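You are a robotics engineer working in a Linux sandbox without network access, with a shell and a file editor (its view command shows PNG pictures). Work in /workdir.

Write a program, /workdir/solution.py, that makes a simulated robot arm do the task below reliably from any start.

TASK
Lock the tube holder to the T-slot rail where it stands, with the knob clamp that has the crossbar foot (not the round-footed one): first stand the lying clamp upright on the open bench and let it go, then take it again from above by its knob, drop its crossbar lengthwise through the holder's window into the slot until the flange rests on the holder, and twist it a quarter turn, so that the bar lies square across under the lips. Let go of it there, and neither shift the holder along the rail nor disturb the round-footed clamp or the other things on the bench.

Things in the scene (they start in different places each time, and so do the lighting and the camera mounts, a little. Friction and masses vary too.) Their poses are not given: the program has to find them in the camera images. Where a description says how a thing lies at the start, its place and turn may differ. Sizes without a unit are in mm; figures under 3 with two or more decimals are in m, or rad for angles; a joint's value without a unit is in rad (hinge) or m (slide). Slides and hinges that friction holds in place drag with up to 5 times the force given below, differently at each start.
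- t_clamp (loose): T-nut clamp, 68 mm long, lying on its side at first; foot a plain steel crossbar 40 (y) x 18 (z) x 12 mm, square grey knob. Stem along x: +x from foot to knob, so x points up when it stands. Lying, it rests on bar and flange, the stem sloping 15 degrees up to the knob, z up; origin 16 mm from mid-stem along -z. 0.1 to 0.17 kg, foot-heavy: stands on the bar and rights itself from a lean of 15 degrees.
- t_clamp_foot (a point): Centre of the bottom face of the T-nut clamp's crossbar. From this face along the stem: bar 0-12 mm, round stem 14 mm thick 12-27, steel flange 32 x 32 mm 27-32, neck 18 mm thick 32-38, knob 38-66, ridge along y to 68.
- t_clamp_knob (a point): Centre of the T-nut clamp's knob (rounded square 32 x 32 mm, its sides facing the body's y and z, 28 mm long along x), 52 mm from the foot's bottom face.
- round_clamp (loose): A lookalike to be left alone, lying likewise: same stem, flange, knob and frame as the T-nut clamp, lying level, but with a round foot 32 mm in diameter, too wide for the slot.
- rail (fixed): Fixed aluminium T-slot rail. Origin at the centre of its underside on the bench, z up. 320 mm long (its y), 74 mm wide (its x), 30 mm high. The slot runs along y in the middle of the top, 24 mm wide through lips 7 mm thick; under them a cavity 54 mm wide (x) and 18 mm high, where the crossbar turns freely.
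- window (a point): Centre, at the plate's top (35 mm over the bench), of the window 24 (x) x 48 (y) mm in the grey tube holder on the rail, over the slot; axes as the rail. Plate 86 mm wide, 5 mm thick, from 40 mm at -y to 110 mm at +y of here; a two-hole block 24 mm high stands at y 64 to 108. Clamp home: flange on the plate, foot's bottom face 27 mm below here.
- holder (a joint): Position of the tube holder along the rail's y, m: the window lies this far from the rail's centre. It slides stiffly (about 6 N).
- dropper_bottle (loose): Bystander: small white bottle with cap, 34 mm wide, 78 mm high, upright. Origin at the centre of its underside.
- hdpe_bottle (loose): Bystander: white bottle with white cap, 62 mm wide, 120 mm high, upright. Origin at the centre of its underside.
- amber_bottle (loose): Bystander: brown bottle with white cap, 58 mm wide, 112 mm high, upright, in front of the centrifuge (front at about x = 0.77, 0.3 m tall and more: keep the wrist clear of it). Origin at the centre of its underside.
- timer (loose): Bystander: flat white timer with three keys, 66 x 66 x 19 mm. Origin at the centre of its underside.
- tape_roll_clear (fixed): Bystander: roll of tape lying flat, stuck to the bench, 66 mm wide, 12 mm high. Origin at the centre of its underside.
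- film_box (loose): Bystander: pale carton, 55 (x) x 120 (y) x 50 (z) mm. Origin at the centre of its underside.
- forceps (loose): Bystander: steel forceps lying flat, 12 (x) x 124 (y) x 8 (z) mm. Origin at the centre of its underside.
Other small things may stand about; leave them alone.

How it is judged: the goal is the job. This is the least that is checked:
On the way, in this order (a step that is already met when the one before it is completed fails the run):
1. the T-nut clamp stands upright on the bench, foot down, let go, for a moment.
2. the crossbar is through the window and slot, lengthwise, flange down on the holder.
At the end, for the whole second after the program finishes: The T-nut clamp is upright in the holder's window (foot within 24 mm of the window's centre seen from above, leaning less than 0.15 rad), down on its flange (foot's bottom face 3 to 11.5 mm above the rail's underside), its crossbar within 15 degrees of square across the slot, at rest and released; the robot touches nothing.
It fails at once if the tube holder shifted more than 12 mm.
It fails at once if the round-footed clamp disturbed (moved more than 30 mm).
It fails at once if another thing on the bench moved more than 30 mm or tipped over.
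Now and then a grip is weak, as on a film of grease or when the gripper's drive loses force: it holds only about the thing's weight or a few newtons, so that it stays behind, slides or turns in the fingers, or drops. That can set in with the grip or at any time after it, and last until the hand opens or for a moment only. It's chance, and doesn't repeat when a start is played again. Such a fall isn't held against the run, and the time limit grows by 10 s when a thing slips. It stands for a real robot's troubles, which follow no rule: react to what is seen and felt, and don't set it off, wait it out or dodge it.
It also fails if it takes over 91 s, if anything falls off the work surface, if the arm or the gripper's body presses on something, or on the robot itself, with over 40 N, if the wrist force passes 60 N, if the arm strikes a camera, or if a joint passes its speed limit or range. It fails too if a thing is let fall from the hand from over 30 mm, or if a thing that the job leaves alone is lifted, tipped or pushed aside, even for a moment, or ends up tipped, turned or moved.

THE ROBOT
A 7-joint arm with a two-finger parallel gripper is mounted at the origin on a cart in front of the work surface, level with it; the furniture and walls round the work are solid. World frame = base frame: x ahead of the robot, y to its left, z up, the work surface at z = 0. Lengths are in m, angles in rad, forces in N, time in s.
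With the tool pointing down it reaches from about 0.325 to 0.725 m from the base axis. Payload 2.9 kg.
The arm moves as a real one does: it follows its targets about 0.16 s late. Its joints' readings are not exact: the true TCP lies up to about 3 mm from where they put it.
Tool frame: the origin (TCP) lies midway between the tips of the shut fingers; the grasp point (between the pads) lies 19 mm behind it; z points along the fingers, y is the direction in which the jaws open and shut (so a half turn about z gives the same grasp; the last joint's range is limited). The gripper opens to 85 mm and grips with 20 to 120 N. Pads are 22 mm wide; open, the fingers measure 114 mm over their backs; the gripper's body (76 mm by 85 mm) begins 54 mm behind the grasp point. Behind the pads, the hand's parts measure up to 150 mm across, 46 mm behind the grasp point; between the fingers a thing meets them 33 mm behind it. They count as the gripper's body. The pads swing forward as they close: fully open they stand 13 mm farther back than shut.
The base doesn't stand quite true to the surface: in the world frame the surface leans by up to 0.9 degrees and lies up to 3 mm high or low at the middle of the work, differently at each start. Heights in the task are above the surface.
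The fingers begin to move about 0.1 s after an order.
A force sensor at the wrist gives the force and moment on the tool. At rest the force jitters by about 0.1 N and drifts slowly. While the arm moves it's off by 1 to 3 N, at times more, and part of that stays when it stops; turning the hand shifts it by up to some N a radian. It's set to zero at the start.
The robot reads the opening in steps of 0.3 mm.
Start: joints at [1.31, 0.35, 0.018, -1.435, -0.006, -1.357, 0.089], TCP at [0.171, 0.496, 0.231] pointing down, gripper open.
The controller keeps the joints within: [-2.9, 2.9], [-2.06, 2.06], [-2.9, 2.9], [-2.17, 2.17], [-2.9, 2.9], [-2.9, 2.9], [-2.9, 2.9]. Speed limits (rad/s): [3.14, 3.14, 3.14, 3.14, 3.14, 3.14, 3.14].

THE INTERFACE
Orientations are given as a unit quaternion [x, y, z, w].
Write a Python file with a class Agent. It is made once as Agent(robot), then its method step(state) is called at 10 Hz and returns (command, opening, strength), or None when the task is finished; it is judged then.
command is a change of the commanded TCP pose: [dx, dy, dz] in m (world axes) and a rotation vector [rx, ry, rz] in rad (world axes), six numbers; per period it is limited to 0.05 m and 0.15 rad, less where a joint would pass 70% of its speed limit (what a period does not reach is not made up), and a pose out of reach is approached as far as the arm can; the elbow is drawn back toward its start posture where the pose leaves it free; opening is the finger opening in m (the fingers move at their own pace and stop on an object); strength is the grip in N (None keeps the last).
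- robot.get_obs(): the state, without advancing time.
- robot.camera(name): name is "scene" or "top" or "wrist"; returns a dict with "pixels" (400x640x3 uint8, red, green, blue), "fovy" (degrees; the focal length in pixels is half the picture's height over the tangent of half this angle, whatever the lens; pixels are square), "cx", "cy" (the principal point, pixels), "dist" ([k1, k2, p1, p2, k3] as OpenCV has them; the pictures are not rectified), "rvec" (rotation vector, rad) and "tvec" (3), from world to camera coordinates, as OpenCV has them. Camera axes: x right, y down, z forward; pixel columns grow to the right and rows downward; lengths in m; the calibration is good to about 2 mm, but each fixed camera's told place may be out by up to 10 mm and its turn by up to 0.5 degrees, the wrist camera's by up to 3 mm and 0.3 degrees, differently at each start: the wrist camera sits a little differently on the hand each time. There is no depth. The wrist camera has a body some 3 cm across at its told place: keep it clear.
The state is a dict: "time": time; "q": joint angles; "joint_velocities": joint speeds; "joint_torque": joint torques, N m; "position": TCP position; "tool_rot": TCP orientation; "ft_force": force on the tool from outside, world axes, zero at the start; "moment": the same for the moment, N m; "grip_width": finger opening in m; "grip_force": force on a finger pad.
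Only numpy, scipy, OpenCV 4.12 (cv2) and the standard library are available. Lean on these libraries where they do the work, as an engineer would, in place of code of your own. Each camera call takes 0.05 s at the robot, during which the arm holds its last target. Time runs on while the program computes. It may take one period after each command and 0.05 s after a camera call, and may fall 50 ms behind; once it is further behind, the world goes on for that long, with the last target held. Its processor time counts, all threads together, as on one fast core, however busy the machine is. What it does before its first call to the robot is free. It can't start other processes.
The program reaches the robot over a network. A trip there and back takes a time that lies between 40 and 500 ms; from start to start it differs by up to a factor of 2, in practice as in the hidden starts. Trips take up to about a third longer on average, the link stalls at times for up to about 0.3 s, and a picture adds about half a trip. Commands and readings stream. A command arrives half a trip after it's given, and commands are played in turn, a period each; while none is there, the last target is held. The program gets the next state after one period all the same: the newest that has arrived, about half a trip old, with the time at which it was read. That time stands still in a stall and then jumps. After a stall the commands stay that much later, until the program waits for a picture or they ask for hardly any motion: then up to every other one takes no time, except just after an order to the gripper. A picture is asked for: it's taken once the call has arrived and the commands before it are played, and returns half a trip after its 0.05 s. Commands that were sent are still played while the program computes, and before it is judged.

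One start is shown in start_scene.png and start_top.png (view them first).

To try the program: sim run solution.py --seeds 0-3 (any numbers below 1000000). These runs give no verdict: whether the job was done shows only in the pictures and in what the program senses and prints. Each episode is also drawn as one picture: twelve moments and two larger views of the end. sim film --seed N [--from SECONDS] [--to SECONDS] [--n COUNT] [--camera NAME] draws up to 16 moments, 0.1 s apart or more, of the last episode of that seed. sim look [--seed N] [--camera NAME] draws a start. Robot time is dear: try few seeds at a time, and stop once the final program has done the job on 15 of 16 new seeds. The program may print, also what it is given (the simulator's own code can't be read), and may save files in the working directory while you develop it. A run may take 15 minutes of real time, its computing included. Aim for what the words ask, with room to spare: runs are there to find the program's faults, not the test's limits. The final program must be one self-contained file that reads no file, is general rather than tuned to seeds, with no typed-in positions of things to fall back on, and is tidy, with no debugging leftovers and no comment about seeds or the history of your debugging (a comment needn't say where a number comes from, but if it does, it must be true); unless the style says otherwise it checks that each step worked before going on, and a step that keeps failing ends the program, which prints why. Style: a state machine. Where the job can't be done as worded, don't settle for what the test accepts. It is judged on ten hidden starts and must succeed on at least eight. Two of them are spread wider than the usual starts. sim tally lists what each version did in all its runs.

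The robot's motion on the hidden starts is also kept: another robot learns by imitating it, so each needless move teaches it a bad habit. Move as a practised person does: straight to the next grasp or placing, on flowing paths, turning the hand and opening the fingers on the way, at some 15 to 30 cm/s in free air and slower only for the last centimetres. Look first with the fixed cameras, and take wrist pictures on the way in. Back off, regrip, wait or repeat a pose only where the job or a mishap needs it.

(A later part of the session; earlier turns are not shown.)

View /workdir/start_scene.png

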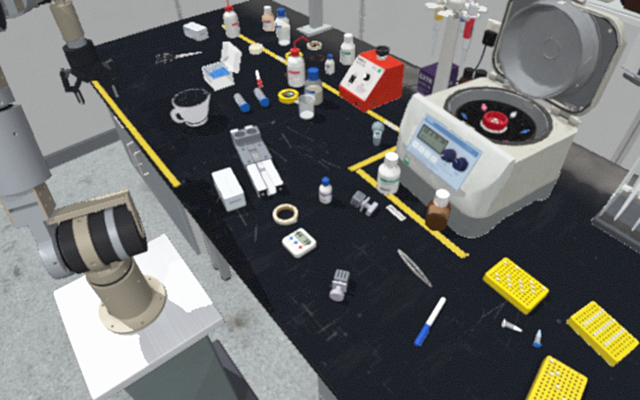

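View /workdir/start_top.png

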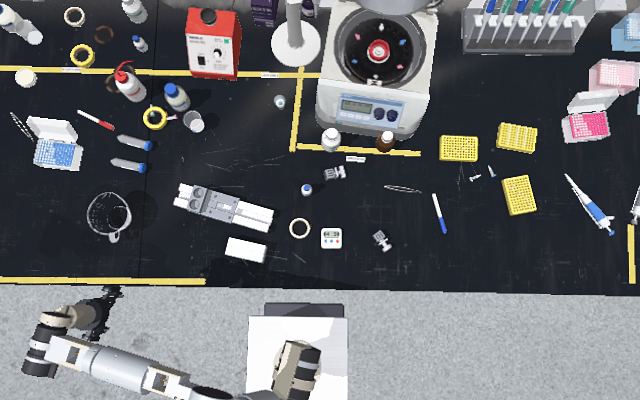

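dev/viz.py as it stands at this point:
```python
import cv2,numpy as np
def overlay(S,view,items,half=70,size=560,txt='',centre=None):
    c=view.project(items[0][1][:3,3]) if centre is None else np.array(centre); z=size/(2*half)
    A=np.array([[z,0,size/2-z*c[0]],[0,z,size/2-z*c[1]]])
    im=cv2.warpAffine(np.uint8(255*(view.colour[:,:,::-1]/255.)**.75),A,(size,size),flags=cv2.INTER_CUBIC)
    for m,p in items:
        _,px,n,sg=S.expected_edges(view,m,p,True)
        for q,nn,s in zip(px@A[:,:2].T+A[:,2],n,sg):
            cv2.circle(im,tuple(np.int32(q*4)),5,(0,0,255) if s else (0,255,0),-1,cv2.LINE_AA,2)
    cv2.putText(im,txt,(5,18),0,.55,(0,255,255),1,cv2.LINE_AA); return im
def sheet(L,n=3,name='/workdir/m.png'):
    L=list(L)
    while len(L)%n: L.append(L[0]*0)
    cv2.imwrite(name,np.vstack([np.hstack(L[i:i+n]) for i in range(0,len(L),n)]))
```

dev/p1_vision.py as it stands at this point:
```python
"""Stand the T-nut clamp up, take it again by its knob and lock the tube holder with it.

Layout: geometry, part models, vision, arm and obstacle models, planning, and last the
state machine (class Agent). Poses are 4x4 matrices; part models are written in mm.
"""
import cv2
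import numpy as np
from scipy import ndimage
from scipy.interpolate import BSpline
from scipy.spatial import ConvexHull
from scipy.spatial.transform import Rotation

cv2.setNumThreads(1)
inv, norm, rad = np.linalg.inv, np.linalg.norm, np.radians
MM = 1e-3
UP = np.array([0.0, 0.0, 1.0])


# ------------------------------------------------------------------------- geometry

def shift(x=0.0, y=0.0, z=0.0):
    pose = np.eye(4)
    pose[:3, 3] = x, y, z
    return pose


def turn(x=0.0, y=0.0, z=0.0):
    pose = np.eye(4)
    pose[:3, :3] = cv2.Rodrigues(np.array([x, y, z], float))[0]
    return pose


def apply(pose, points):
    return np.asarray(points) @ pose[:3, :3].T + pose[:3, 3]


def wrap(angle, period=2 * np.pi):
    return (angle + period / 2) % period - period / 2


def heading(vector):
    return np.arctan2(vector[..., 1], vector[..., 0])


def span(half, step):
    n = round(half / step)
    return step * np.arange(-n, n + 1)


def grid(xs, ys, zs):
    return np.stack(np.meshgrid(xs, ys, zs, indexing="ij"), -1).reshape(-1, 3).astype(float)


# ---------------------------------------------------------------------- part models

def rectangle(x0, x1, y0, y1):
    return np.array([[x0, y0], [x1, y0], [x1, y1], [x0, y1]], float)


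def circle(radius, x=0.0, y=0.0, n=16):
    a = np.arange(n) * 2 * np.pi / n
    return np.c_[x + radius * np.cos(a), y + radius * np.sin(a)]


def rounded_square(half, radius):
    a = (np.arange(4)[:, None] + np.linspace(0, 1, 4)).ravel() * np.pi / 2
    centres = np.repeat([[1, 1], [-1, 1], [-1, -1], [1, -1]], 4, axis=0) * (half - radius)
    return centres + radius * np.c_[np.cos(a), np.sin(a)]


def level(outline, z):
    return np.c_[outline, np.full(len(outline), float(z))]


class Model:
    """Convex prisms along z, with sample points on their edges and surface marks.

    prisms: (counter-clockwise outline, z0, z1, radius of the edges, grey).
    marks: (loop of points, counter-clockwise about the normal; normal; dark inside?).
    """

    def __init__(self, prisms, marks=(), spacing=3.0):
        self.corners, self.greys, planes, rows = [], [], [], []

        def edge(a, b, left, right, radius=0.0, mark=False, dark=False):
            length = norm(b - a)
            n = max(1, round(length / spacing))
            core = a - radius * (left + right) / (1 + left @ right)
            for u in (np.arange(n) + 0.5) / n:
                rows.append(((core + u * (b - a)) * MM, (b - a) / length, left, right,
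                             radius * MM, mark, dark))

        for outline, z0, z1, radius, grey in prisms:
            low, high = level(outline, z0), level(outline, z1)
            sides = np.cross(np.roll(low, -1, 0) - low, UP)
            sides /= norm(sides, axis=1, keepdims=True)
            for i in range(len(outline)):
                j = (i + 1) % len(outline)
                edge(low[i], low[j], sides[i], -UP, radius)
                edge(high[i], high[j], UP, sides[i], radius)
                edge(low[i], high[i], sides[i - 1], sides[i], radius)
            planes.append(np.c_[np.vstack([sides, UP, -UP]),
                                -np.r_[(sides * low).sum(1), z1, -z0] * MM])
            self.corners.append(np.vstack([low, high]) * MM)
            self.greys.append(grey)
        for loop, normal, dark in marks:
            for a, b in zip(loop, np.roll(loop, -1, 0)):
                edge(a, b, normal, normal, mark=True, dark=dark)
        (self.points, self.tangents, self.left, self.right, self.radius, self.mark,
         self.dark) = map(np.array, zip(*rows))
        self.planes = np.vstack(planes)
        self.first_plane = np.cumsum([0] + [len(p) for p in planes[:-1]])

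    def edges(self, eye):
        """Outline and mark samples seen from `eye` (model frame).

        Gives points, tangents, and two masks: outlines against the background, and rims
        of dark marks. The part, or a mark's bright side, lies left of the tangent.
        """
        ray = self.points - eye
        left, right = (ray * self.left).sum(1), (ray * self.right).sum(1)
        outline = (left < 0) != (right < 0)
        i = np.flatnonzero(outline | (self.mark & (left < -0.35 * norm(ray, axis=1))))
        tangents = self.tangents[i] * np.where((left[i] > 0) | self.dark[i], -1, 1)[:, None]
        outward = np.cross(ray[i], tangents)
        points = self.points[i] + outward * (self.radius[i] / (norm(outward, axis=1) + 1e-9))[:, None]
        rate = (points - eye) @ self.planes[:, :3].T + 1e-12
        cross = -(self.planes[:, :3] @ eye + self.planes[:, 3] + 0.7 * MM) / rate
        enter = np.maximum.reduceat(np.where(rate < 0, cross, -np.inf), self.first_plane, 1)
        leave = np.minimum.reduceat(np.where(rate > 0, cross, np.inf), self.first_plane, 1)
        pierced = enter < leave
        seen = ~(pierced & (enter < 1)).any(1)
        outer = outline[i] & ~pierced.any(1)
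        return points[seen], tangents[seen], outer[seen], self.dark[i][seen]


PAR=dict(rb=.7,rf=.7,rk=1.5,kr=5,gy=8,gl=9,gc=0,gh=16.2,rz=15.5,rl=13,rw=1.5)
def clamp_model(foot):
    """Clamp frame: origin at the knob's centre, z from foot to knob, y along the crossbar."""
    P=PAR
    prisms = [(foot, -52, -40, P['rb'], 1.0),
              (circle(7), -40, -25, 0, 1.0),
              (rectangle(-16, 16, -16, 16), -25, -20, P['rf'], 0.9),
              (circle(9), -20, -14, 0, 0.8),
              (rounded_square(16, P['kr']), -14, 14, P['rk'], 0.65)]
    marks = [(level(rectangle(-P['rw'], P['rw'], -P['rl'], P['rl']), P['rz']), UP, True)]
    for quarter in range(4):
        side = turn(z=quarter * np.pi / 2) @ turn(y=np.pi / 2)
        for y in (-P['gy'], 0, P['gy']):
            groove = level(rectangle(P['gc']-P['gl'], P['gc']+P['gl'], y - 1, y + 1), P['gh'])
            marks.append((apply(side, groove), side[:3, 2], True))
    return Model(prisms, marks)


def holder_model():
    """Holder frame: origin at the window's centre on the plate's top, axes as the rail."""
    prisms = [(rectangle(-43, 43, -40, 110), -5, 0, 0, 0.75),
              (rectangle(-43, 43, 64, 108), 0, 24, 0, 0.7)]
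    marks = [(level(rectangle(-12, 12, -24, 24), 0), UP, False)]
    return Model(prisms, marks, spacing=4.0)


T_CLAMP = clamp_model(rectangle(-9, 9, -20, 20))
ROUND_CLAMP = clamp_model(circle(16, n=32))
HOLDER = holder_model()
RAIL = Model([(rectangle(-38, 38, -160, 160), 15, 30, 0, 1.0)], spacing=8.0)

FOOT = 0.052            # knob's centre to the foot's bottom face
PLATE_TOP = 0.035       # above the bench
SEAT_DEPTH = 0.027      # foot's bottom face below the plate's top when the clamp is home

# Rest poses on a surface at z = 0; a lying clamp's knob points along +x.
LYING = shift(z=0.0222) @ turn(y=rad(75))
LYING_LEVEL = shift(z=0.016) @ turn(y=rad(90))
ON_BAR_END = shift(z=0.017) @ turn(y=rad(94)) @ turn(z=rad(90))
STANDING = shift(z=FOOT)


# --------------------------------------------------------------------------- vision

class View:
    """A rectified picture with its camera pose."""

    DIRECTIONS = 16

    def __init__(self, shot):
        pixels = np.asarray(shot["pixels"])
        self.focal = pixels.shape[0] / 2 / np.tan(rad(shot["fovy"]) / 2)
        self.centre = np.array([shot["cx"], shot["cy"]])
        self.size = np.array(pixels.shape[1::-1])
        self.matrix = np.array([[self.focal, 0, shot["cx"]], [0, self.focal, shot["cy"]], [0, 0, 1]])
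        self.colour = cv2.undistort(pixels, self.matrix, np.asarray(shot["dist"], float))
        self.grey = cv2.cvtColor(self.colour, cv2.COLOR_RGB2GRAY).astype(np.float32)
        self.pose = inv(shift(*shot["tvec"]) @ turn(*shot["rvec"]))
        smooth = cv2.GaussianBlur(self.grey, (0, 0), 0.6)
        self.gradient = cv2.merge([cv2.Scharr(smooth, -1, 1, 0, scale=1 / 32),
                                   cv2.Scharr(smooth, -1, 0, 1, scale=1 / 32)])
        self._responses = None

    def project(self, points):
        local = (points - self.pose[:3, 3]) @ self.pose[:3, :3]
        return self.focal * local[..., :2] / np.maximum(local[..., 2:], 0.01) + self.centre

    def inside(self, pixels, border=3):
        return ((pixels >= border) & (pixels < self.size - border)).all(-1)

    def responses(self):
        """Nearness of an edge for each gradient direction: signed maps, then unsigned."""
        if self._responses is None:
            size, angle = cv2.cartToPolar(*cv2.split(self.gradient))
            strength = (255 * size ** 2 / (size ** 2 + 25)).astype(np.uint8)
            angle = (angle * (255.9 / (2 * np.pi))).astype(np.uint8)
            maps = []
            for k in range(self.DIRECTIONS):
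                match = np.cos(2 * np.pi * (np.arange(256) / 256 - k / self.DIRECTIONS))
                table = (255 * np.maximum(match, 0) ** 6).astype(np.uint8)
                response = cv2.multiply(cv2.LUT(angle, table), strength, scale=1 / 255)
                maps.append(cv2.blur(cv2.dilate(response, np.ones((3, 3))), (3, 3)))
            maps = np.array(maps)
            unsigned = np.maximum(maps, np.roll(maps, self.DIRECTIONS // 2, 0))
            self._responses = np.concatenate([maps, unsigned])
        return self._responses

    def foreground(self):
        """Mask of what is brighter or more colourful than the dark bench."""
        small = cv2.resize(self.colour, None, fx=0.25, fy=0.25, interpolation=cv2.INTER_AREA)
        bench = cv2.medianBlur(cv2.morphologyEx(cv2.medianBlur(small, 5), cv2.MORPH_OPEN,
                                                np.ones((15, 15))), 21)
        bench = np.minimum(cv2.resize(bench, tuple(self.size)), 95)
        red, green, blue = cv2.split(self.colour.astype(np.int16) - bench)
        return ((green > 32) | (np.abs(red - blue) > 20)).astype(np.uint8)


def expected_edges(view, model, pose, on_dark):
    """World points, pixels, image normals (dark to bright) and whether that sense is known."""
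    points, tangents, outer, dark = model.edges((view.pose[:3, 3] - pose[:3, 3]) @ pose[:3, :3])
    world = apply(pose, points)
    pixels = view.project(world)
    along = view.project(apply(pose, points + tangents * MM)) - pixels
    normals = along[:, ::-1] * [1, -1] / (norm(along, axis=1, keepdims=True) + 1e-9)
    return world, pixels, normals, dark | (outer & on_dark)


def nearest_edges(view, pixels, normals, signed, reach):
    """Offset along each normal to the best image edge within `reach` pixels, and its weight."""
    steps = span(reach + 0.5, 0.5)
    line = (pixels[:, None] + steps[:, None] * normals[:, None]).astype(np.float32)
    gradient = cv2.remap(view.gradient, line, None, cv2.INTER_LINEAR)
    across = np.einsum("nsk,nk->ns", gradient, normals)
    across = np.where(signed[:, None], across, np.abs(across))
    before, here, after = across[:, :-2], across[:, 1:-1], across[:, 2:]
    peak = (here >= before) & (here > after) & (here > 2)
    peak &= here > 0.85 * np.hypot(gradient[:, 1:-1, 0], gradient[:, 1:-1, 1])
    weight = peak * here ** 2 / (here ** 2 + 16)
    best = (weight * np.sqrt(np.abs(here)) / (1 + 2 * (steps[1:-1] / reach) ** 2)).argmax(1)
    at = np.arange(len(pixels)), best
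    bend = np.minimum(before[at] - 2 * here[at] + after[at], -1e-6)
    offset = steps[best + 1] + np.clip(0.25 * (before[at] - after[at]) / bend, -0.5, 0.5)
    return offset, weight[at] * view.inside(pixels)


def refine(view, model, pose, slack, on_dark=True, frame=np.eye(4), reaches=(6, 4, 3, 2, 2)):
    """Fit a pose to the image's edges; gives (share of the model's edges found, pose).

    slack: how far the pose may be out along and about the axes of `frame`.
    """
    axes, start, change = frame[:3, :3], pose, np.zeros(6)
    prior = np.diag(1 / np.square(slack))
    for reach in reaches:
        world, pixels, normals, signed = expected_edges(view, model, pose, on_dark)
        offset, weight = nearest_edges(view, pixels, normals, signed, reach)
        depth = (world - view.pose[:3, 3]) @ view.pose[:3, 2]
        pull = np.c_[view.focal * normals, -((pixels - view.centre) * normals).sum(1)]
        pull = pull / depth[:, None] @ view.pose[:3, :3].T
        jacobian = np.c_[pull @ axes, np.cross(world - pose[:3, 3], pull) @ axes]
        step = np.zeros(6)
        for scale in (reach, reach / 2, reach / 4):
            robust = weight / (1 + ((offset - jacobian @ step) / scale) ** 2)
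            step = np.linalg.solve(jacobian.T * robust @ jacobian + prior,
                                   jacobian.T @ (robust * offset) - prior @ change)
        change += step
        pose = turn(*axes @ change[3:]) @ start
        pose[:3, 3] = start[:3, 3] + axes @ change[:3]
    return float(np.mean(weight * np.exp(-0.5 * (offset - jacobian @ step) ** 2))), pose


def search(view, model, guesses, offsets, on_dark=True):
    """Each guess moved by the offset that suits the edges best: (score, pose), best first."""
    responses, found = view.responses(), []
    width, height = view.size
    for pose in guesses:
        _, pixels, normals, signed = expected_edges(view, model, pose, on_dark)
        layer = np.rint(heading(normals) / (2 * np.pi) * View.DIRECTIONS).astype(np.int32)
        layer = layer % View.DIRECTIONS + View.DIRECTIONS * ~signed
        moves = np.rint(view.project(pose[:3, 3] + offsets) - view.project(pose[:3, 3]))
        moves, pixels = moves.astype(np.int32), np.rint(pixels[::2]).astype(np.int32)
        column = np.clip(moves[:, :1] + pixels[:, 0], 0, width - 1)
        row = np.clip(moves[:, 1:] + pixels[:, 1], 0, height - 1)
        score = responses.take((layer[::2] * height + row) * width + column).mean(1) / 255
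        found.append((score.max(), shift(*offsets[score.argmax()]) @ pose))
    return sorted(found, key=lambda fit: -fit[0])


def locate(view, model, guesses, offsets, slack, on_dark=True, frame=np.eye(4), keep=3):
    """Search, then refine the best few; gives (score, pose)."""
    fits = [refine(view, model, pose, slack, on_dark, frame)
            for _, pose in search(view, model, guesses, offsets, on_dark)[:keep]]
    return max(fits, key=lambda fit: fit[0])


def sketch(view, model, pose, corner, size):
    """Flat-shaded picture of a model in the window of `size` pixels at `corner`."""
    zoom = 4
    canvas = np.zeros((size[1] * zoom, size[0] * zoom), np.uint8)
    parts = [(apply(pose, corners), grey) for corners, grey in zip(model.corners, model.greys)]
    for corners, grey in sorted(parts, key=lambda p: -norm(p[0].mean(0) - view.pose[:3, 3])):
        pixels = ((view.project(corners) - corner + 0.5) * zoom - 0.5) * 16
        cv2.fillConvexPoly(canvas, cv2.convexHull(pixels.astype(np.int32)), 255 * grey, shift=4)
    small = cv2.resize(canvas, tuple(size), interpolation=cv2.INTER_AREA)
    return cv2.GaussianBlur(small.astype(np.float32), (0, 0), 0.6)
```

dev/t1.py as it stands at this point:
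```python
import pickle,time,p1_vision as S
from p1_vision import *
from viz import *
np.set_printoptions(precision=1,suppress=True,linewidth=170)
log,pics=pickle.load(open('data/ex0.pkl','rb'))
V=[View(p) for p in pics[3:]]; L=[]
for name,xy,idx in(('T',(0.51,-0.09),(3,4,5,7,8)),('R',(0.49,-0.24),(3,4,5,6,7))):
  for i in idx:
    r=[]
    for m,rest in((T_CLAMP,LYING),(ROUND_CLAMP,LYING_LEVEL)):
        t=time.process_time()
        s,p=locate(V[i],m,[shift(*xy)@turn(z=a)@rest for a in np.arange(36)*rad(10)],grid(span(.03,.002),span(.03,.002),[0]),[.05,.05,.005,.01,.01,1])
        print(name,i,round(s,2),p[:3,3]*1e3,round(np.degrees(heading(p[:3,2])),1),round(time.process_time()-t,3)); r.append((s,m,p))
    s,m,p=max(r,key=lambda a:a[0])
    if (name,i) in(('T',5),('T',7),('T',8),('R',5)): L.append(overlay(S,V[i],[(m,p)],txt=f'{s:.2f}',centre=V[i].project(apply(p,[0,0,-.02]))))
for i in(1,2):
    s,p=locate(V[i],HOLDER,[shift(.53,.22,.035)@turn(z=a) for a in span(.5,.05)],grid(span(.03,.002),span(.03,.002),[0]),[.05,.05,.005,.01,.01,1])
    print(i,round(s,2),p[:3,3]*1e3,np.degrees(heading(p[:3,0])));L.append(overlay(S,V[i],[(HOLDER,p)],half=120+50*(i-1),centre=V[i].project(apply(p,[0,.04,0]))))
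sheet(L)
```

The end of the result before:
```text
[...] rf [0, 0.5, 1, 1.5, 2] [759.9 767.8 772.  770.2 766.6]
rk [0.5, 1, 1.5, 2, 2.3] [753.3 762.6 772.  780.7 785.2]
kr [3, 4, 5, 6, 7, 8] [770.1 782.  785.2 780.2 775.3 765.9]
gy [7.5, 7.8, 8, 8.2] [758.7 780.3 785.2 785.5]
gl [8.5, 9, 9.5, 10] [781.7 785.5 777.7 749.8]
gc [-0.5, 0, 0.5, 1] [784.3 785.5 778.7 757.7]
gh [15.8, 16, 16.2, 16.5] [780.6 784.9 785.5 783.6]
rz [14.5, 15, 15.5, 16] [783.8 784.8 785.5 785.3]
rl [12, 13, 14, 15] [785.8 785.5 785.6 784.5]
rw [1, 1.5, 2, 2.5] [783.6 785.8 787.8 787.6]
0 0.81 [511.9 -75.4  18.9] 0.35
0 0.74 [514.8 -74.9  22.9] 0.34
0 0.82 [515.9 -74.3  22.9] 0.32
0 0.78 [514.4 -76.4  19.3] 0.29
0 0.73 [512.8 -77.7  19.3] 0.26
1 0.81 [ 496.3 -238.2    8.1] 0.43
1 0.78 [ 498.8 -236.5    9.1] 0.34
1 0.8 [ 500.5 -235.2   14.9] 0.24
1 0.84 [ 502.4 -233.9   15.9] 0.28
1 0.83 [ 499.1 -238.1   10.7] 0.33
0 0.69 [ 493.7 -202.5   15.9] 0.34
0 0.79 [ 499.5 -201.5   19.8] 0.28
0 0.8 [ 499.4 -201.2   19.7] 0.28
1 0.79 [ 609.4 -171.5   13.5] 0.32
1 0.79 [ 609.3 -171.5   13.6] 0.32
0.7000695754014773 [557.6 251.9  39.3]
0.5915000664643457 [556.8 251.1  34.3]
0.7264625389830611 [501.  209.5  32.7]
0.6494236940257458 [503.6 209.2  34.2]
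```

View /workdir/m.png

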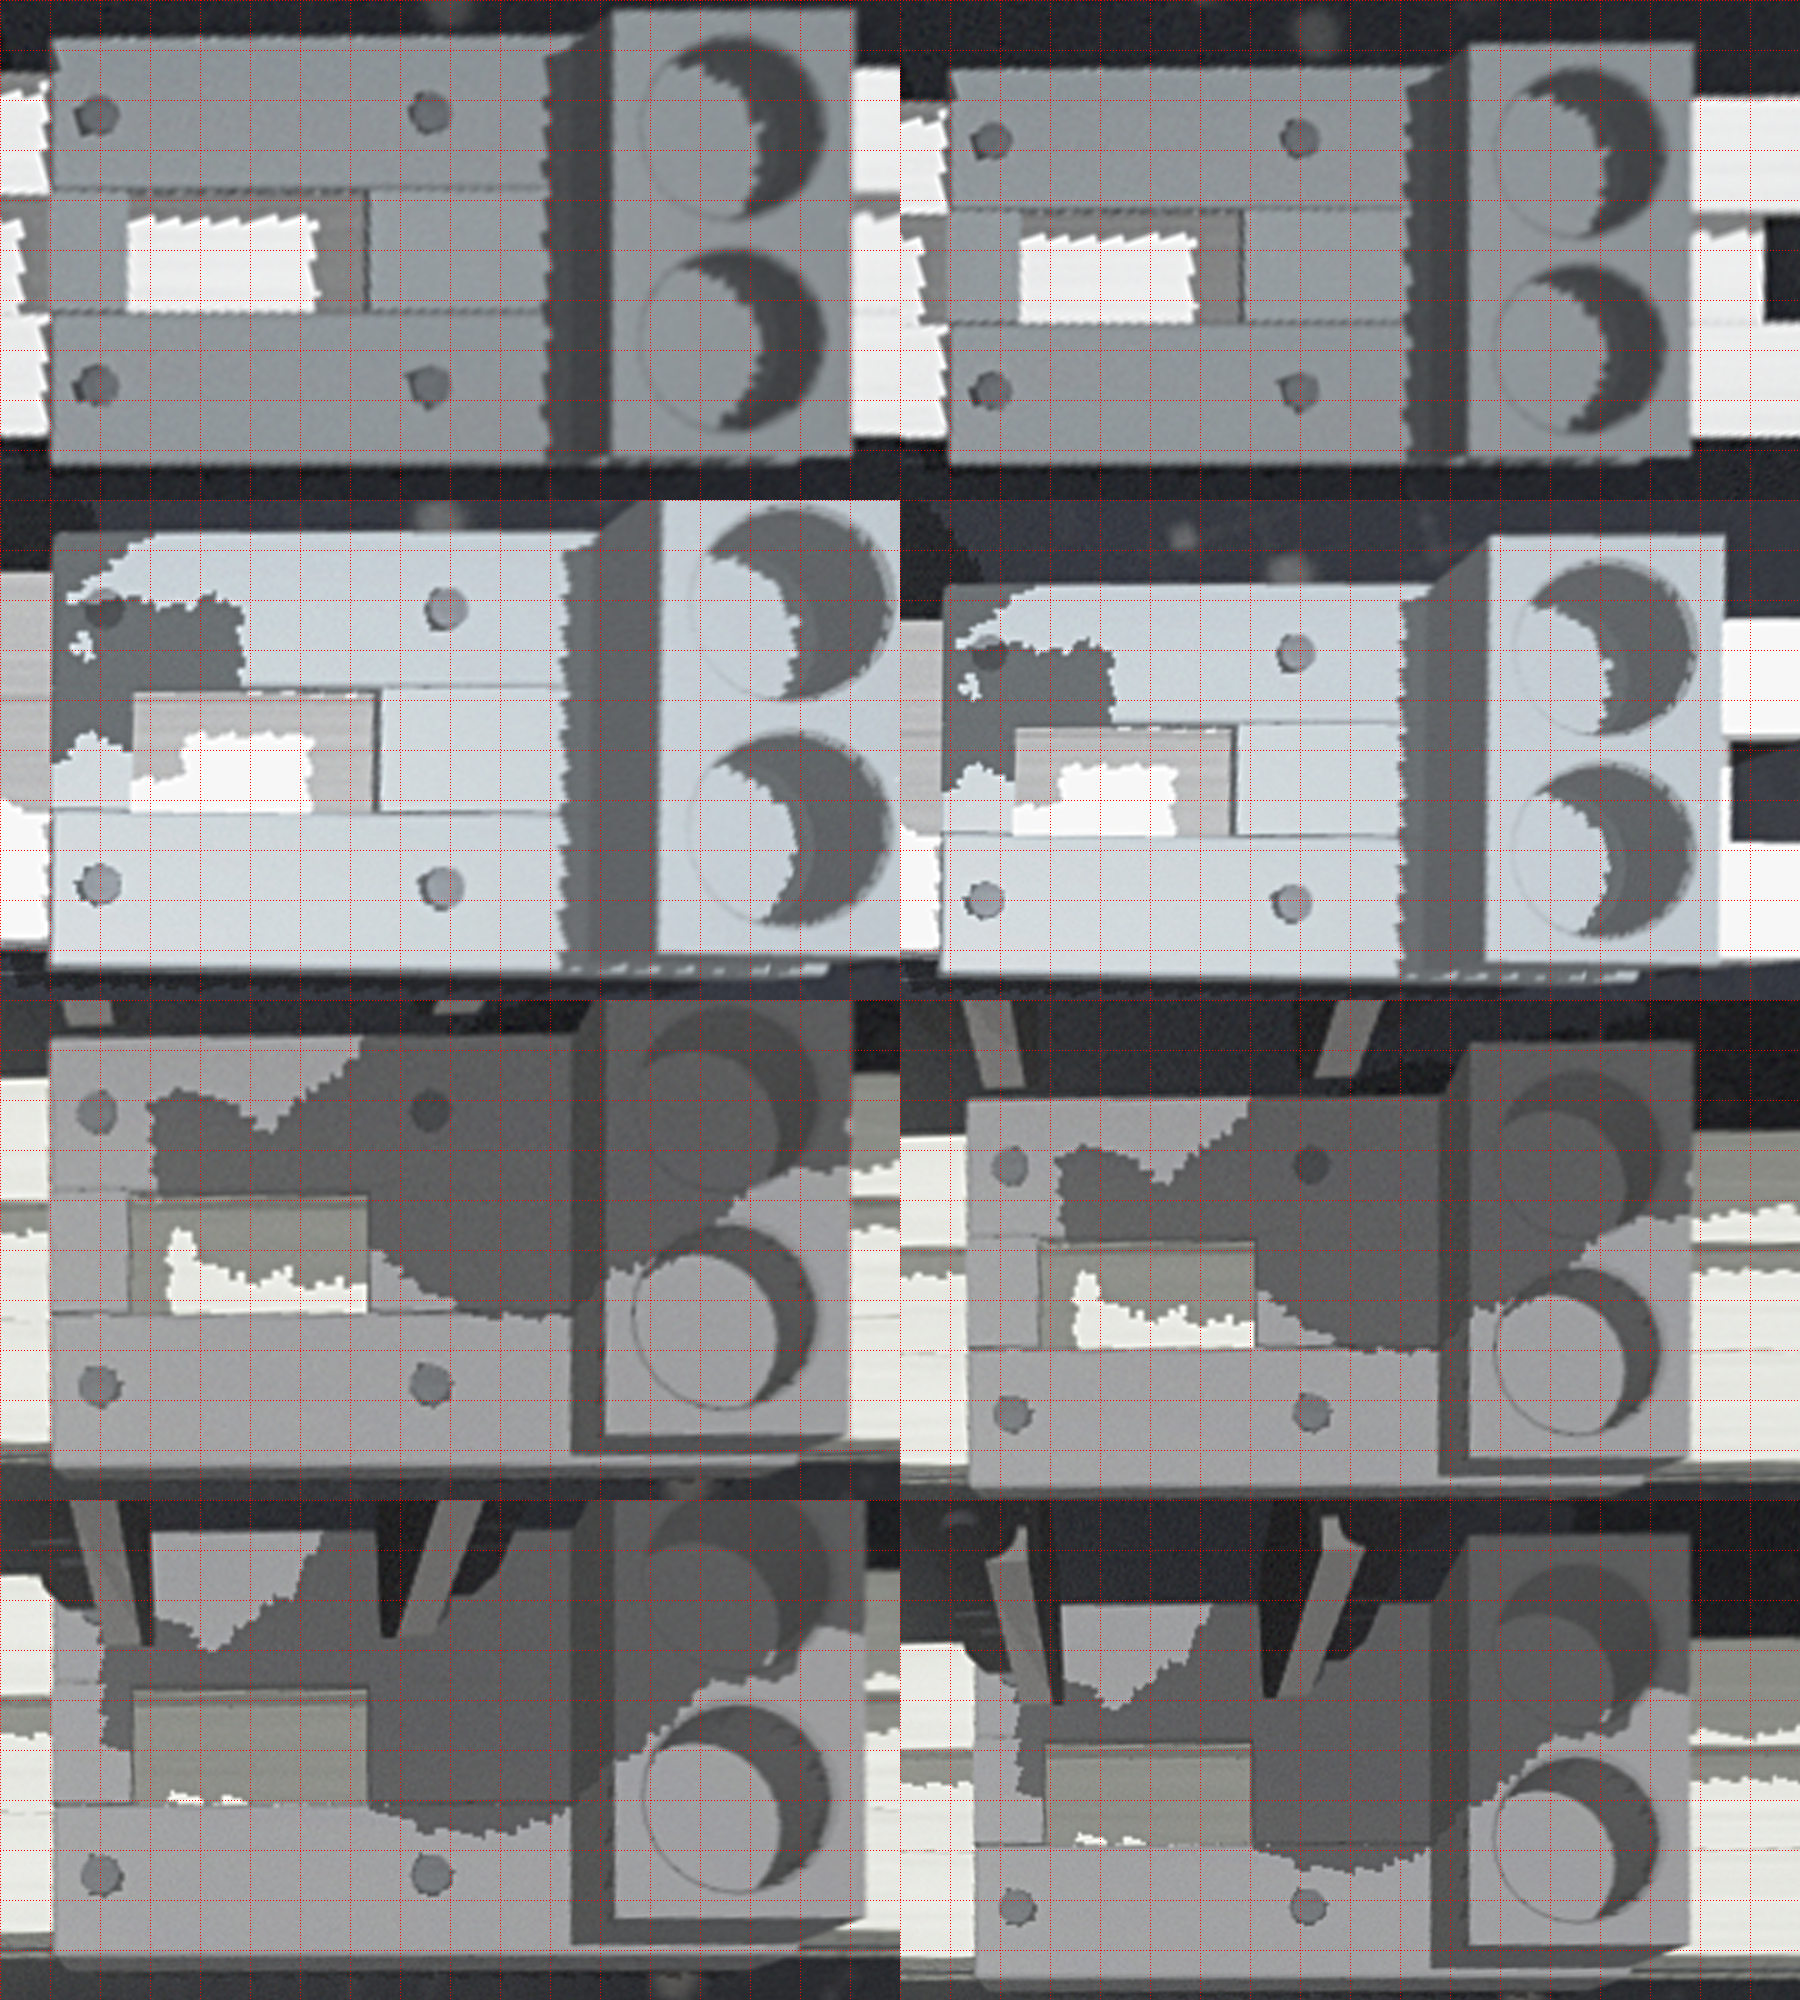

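```bash
cd /workdir; python3 - <<'E'
s=open('dev/p1_vision.py').read()
a=s.index("PAR=dict"); b=s.index("T_CLAMP =")
s=s[:a]+'''def clamp_model(foot):
    """Clamp frame: origin at the knob's centre, z from foot to knob, y along the crossbar."""
    prisms = [(foot, -52, -40, 0.8, 1.0),
              (circle(7), -40, -25, 0, 1.0),
              (rectangle(-16, 16, -16, 16), -25, -20, 1.0, 0.9),
              (circle(9), -20, -14, 0, 0.8),
              (rounded_square(16, 5), -14, 14, 2.3, 0.65)]
    marks = [(level(rectangle(-2, 2, -13, 13), 15.5), UP, True)]
    for quarter in range(4):
        side = turn(z=quarter * np.pi / 2) @ turn(y=np.pi / 2)
        for y in (-8, 0, 8):
            groove = level(rectangle(-9, 9, y - 1, y + 1), 16.1)
            marks.append((apply(side, groove), side[:3, 2], True))
    return Model(prisms, marks)


def holder_model():
    """Holder frame: origin at the window's centre on the plate's top, axes as the rail."""
    prisms = [(rectangle(-43, 43, -40, 110), -5, 0, 0, 0.75),
              (rectangle(-40, 40, 64, 108), 0, 24, 0, 0.7)]
    marks = [(level(rectangle(-12, 12, -24, 24), 0), UP, False)]
    marks += [(level(circle(17, x, 86), 24), UP, True) for x in (-19.5, 19.5)]
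    marks += [(level(circle(4.2, x, y, 10), 0.5), UP, True) for x in (-27, 27) for y in (-30, 36)]
    return Model(prisms, marks, spacing=4.0)


'''+s[b:]
s+='''

def pixel_to_plane(view, pixel, z):
    ray = view.pose[:3, :3] @ np.r_[(pixel - view.centre) / view.focal, 1]
    return view.pose[:3, 3] + ray * (z - view.pose[2, 3]) / ray[2]


def match(view, model, guesses, reach, count=1):
    """Slide sketches of the guesses, which share one place, over a fixed camera's picture.

    reach: pixels searched each way (columns, rows). Gives the `count` best (score, pose).
    """
    anchor = view.project(guesses[0][:3, 3])
    image = np.pad(np.minimum(view.colour[..., 2], 230), 320, "edge")
    maps = []
    for pose in guesses:
        outline = view.project(apply(pose, np.vstack(model.corners)))
        corner = np.floor(outline.min(0)).astype(int) - 3
        size = np.ceil(outline.max(0)).astype(int) + 4 - corner
        (x0, y0), (x1, y1) = corner - reach + 320, corner + size + reach + 320
        maps.append(cv2.matchTemplate(image[y0:y1, x0:x1], sketch(view, model, pose, corner, size),
                                      cv2.TM_CCOEFF_NORMED))
    maps, found = np.array(maps), []
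    best = maps.max(0)[1:-1, 1:-1]
    for _ in range(count):
        _, score, _, (x, y) = cv2.minMaxLoc(best)
        k = maps[:, y + 1, x + 1].argmax()
        near = np.array([maps[k, y + 1, x:x + 3], maps[k, y:y + 3, x + 1]])
        slope, bend = near @ [-0.5, 0, 0.5], np.minimum(near @ [1, -2, 1], -1e-6)
        fraction = np.clip(-slope / bend, -0.5, 0.5)
        pose = guesses[k].copy()
        pose[:3, 3] = pixel_to_plane(view, anchor + [x + 1, y + 1] + fraction - reach, pose[2, 3])
        found.append((score + slope @ fraction / 2, pose))
        best[max(y - 14, 0):y + 15, max(x - 14, 0):x + 15] = -1
    return found


def turned(pose, angles):
    """The pose turned about the vertical through its origin."""
    at = shift(*pose[:3, 3])
    return [at @ turn(z=angle) @ inv(at) @ pose for angle in angles]


def find_holder(top, scene):
    """Poses of the rail and the holder; also brings the scene camera in line with the top one."""
    middle = shift(*pixel_to_plane(top, top.centre, 0))
    (_, rail), = match(top, RAIL, turned(middle, rad(np.arange(-90, 90, 7.5))), (150, 80))
    (score, rail), = match(top, RAIL, turned(rail, rad(span(5, 1))), (4, 4))
    if score < 0.6:
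        return None, None
    (_, sideways), = match(scene, RAIL, [rail], (16, 16))
    scene.pose[:3, 3] += rail[:3, 3] - sideways[:3, 3]
    guesses = [rail @ turn(z=flip) @ shift(y=y, z=PLATE_TOP)
               for flip in (0, np.pi) for y in np.arange(-0.12, 0.06, 0.003)]
    play = grid(span(0.002, 0.002), [0], [0]) @ rail[:3, :3].T
    return rail, max(guesses, key=lambda pose: sum(
        search(view, HOLDER, [pose], play, on_dark=False)[0][0] for view in (top, scene)))


def find_clamps(top, scene, rests=(LYING,)):
    """Places that look like a clamp, each with (score, pose) as a T-nut and as a round clamp."""
    middle = shift(*pixel_to_plane(top, top.centre, 0))
    places = []
    for rest in rests:
        guesses = turned(middle @ rest, rad(np.arange(0, 360, 15)))
        for _, pose in match(top, T_CLAMP, guesses, (150, 80), count=4):
            base, fits = pose @ inv(rest), []
            for model, lie in ((T_CLAMP, rest), (ROUND_CLAMP, LYING_LEVEL)):
                (score, fit), = match(top, model, turned(base @ lie, rad(span(12, 4))), (3, 3))
                fits.append(((score + match(scene, model, [fit], (7, 7))[0][0]) / 2, fit))
            places.append(fits)
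    return sorted(places, key=lambda fits: -max(fits[0][0], fits[1][0]))
'''
s=s.replace("cv2.GaussianBlur(small.astype(np.float32), (0, 0), 0.6)","cv2.GaussianBlur(small, (0, 0), 0.6)")
open('dev/p1_vision.py','w').write(s)
E
cat > dev/mklooks.py <<'E'
import pickle
from p1_vision import *
pics=pickle.load(open('data/ex0.pkl','rb'))[1]
sift=cv2.SIFT_create(); out={}
for ref in pics[:2]:
    n=ref['name']; v=View(ref); k0,d0=sift.detectAndCompute(np.uint8(v.grey),None)
    for s in range(48):
        sh={k:ref[k] for k in('fovy','cx','cy','dist','rvec','tvec')}; sh['pixels']=cv2.imread(f'looks/{n}_{s}.png')[:,:,::-1].copy()
        w=View(sh); k,d=sift.detectAndCompute(np.uint8(w.grey),None)
        m=[a for a,b in cv2.BFMatcher().knnMatch(d0,d,2) if a.distance<.7*b.distance]
        A=np.array([k0[a.queryIdx].pt for a in m]);B=np.array([k[a.trainIdx].pt for a in m])
        H,inl=cv2.findHomography(A,B,cv2.RANSAC,2)
        A=v.project(grid([.4,.55,.7],[-.3,0,.3],[0])); B=cv2.perspectiveTransform(A[None],H)[0]
        r=lambda p:np.c_[(p-v.centre)/v.focal,np.ones(len(p))]
        Rr=Rotation.align_vectors(r(B),r(A))[0]
        sh['rvec']=(Rr*Rotation.from_rotvec(ref['rvec'])).as_rotvec(); sh['tvec']=Rr.apply(ref['tvec']); out[n,s]=sh
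pickle.dump(out,open('data/looks.pkl','wb'))
E
python3 dev/mklooks.py
cat > dev/t3.py <<'E'
import pickle,time,p1_vision as S
from p1_vision import *
from viz import *
np.set_printoptions(precision=2,suppress=True,linewidth=170)
D=pickle.load(open('data/looks.pkl','rb'));L=[]
for s in range(48):
    t=time.process_time(); top,sc=View(D['top',s]),View(D['scene',s])
    rail,h=find_holder(top,sc); t1=time.process_time()-t; P=find_clamps(top,sc)
    print(s,round(t1,2),round(time.process_time()-t,2),h[:2,3],np.degrees(heading(h[:3,0])).round(),(inv(h)@rail)[1,3].round(3),[np.array([a[0],b[0]]) for a,b in P])
    P=sorted(P[:2],key=lambda f:f[1][0]-f[0][0])
    im=overlay(S,top,[(HOLDER,h)],half=140,size=480,txt=str(s),centre=(290,200))
    for p,c in((P[0][0][1],(0,0,255)),(P[1][1][1],(255,100,0))):
        a,b=np.int32((top.project(apply(p,[[0,0,.02],[0,0,.05]]))-(290,200))*480/280+240); cv2.line(im,tuple(a),tuple(b),c,2)
    L.append(cv2.putText(im[110:360].copy(),str(s),(5,240),0,.6,(0,255,255)))
sheet(L[:32],4)
E
python3 dev/t3.py | sed 's/array//g'
```

View /workdir/m.png

```text
0 0.15 0.2 [0.57 0.25] -17.0 -0.009 [([0.84, 0.93]), ([0.92, 0.86]), ([0.72, 0.72]), ([0.55, 0.64])]
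1 0.14 0.18 [0.51 0.21] 15.0 0.039 [([0.87, 0.91]), ([0.87, 0.81]), ([0.67, 0.61]), ([0.55, 0.46])]
2 0.13 0.18 [0.68 0.14] 13.0 0.015 [([0.83, 0.92]), ([0.83, 0.78]), ([0.73, 0.73]), ([0.66, 0.63])]
3 0.13 0.18 [0.64 0.04] 3.0 0.057 [([0.91, 0.86]), ([0.8 , 0.86]), ([0.72, 0.73]), ([0.72, 0.66])]
4 0.13 0.18 [0.62 0.25] -15.0 0.009 [([0.88, 0.83]), ([0.82, 0.88]), ([0.71, 0.73]), ([0.68, 0.67])]
5 0.13 0.18 [0.55 0.18] -9.0 0.063 [([0.74, 0.76]), ([0.7 , 0.66]), ([0.57, 0.52]), ([0.42, 0.43])]
6 0.13 0.17 [0.66 0.2 ] -6.0 -0.027 [([0.9 , 0.86]), ([0.75, 0.79]), ([0.58, 0.64]), ([0.61, 0.52])]
7 0.13 0.18 [0.64 0.06] -10.0 0.039 [([0.91, 0.81]), ([0.8 , 0.86]), ([0.71, 0.74]), ([0.69, 0.67])]
8 0.13 0.17 [0.62 0.27] 8.0 -0.015 [([0.91, 0.87]), ([0.84, 0.85]), ([0.73, 0.74]), ([0.43, 0.41])]
9 0.13 0.18 [0.55 0.23] -12.0 0.012 [([0.75, 0.82]), ([0.82, 0.76]), ([0.73, 0.74]), ([0.51, 0.47])]
10 0.13 0.18 [0.66 0.11] -13.0 0.018 [([0.91, 0.86]), ([0.83, 0.88]), ([0.71, 0.73]), ([0.71, 0.65])]
11 0.13 0.18 [0.6  0.07] -16.0 0.051 [([0.86, 0.94]), ([0.9 , 0.81]), ([0.71, 0.73]), ([0.61, 0.55])]
12 0.14 0.19 [0.64 0.21] 6.0 0.018 [([0.82, 0.78]), ([0.72, 0.74]), ([0.62, 0.71]), ([0.48, 0.4 ])]
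13 0.13 0.18 [0.71 0.11] 7.0 -0.0 [([0.9 , 0.84]), ([0.86, 0.88]), ([0.7 , 0.72]), ([0.63, 0.57])]
14 0.13 0.18 [0.6  0.14] 12.0 0.006 [([0.94, 0.84]), ([0.71, 0.73]), ([0.69, 0.69]), ([0.62, 0.62])]
15 0.13 0.18 [0.55 0.12] -16.0 0.012 [([0.84, 0.89]), ([0.74, 0.76]), ([0.73, 0.69]), ([0.71, 0.65])]
16 0.13 0.18 [0.58 0.11] -6.0 0.012 [([0.92, 0.84]), ([0.82, 0.89]), ([0.73, 0.75]), ([0.58, 0.58])]
17 0.13 0.18 [ 0.63 -0.02] -6.0 0.048 [([0.91, 0.85]), ([0.82, 0.9 ]), ([0.69, 0.72]), ([0.64, 0.62])]
18 0.13 0.18 [0.55 0.06] -10.0 0.063 [([0.82, 0.91]), ([0.88, 0.85]), ([0.73, 0.73]), ([0.51, 0.49])]
19 0.13 0.17 [0.6  0.08] -16.0 0.039 [([0.93, 0.81]), ([0.85, 0.9 ]), ([0.75, 0.75]), ([0.66, 0.62])]
20 0.13 0.17 [0.7  0.16] 1.0 0.03 [([0.86, 0.93]), ([0.88, 0.8 ]), ([0.65, 0.66]), ([0.57, 0.62])]
21 0.14 0.19 [0.52 0.06] -15.0 0.009 [([0.8 , 0.89]), ([0.75, 0.77]), ([0.69, 0.68]), ([0.68, 0.65])]
22 0.13 0.18 [0.63 0.11] 6.0 0.024 [([0.89, 0.82]), ([0.75, 0.74]), ([0.75, 0.74]), ([0.45, 0.39])]
23 0.13 0.18 [0.6  0.29] -14.0 0.006 [([0.85, 0.78]), ([0.73, 0.67]), ([0.71, 0.69]), ([0.64, 0.64])]
24 0.13 0.18 [0.66 0.22] -1.0 0.015 [([0.89, 0.82]), ([0.81, 0.88]), ([0.69, 0.67]), ([0.62, 0.68])]
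25 0.13 0.18 [0.64 0.16] -6.0 0.066 [([0.84, 0.88]), ([0.87, 0.82]), ([0.68, 0.68]), ([0.6 , 0.65])]
26 0.13 0.18 [0.56 0.16] 6.0 -0.009 [([0.6 , 0.58]), ([0.59, 0.55]), ([0.49, 0.44]), ([0.48, 0.49])]
27 0.13 0.18 [0.62 0.27] -7.0 -0.021 [([0.83, 0.9 ]), ([0.5 , 0.44]), ([0.5 , 0.43]), ([0.41, 0.4 ])]
28 0.14 0.18 [0.6  0.09] -16.0 0.063 [([0.83, 0.93]), ([0.88, 0.81]), ([0.74, 0.75]), ([0.71, 0.66])]
29 0.13 0.18 [0.64 0.07] -8.0 0.054 [([0.93, 0.86]), ([0.81, 0.89]), ([0.74, 0.74]), ([0.68, 0.68])]
30 0.14 0.19 [0.61 0.13] 3.0 -0.006 [([0.94, 0.86]), ([0.84, 0.93]), ([0.72, 0.68]), ([0.66, 0.65])]
31 0.13 0.18 [0.67 0.21] -3.0 0.006 [([0.89, 0.8 ]), ([0.82, 0.87]), ([0.74, 0.75]), ([0.52, 0.52])]
32 0.13 0.18 [0.67 0.24] -6.0 0.003 [([0.84, 0.88]), ([0.71, 0.74]), ([0.7 , 0.66]), ([0.59, 0.56])]
33 0.13 0.18 [0.71 0.03] 7.0 0.06 [([0.85, 0.92]), ([0.74, 0.75]), ([0.75, 0.68]), ([0.67, 0.64])]
34 0.12 0.17 [0.52 0.18] 4.0 0.021 [([0.58, 0.57]), ([0.5 , 0.53]), ([0.47, 0.49]), ([0.41, 0.44])]
35 0.13 0.17 [0.63 0.03] 15.0 0.057 [([0.82, 0.91]), ([0.89, 0.82]), ([0.74, 0.65]), ([0.69, 0.72])]
36 0.13 0.18 [0.69 0.11] -4.0 0.006 [([0.91, 0.84]), ([0.79, 0.86]), ([0.72, 0.73]), ([0.36, 0.39])]
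37 0.13 0.17 [0.54 0.12] 6.0 0.036 [([0.83, 0.91]), ([0.73, 0.74]), ([0.63, 0.5 ]), ([0.61, 0.6 ])]
38 0.13 0.18 [0.64 0.12] 4.0 -0.021 [([0.82, 0.87]), ([0.83, 0.77]), ([0.74, 0.73]), ([0.57, 0.57])]
39 0.13 0.18 [0.65 0.2 ] -7.0 0.012 [([0.84, 0.78]), ([0.72, 0.72]), ([0.63, 0.57]), ([0.52, 0.47])]
40 0.13 0.17 [0.65 0.12] -16.0 0.003 [([0.86, 0.79]), ([0.72, 0.74]), ([0.67, 0.67]), ([0.61, 0.57])]
41 0.13 0.18 [0.59 0.17] 10.0 -0.012 [([0.91, 0.85]), ([0.74, 0.75]), ([0.74, 0.73]), ([0.6, 0.6])]
42 0.13 0.17 [0.66 0.22] -8.0 0.003 [([0.83, 0.81]), ([0.75, 0.74]), ([0.72, 0.72]), ([0.67, 0.68])]
43 0.13 0.18 [0.51 0.2 ] 12.0 0.012 [([0.83, 0.75]), ([0.81, 0.82]), ([0.73, 0.76]), ([0.63, 0.61])]
44 0.13 0.18 [0.59 0.15] 16.0 0.051 [([0.8 , 0.88]), ([0.71, 0.7 ]), ([0.67, 0.59]), ([0.46, 0.47])]
45 0.13 0.18 [0.67 0.06] 9.0 0.021 [([0.83, 0.92]), ([0.71, 0.72]), ([0.69, 0.65]), ([0.59, 0.6 ])]
46 0.13 0.18 [0.56 0.06] 3.0 -0.018 [([0.82, 0.91]), ([0.88, 0.84]), ([0.73, 0.67]), ([0.49, 0.4 ])]
47 0.13 0.18 [0.6  0.32] -15.0 -0.021 [([0.91, 0.86]), ([0.76, 0.74]), ([0.73, 0.74]), ([0.72, 0.65])]
```

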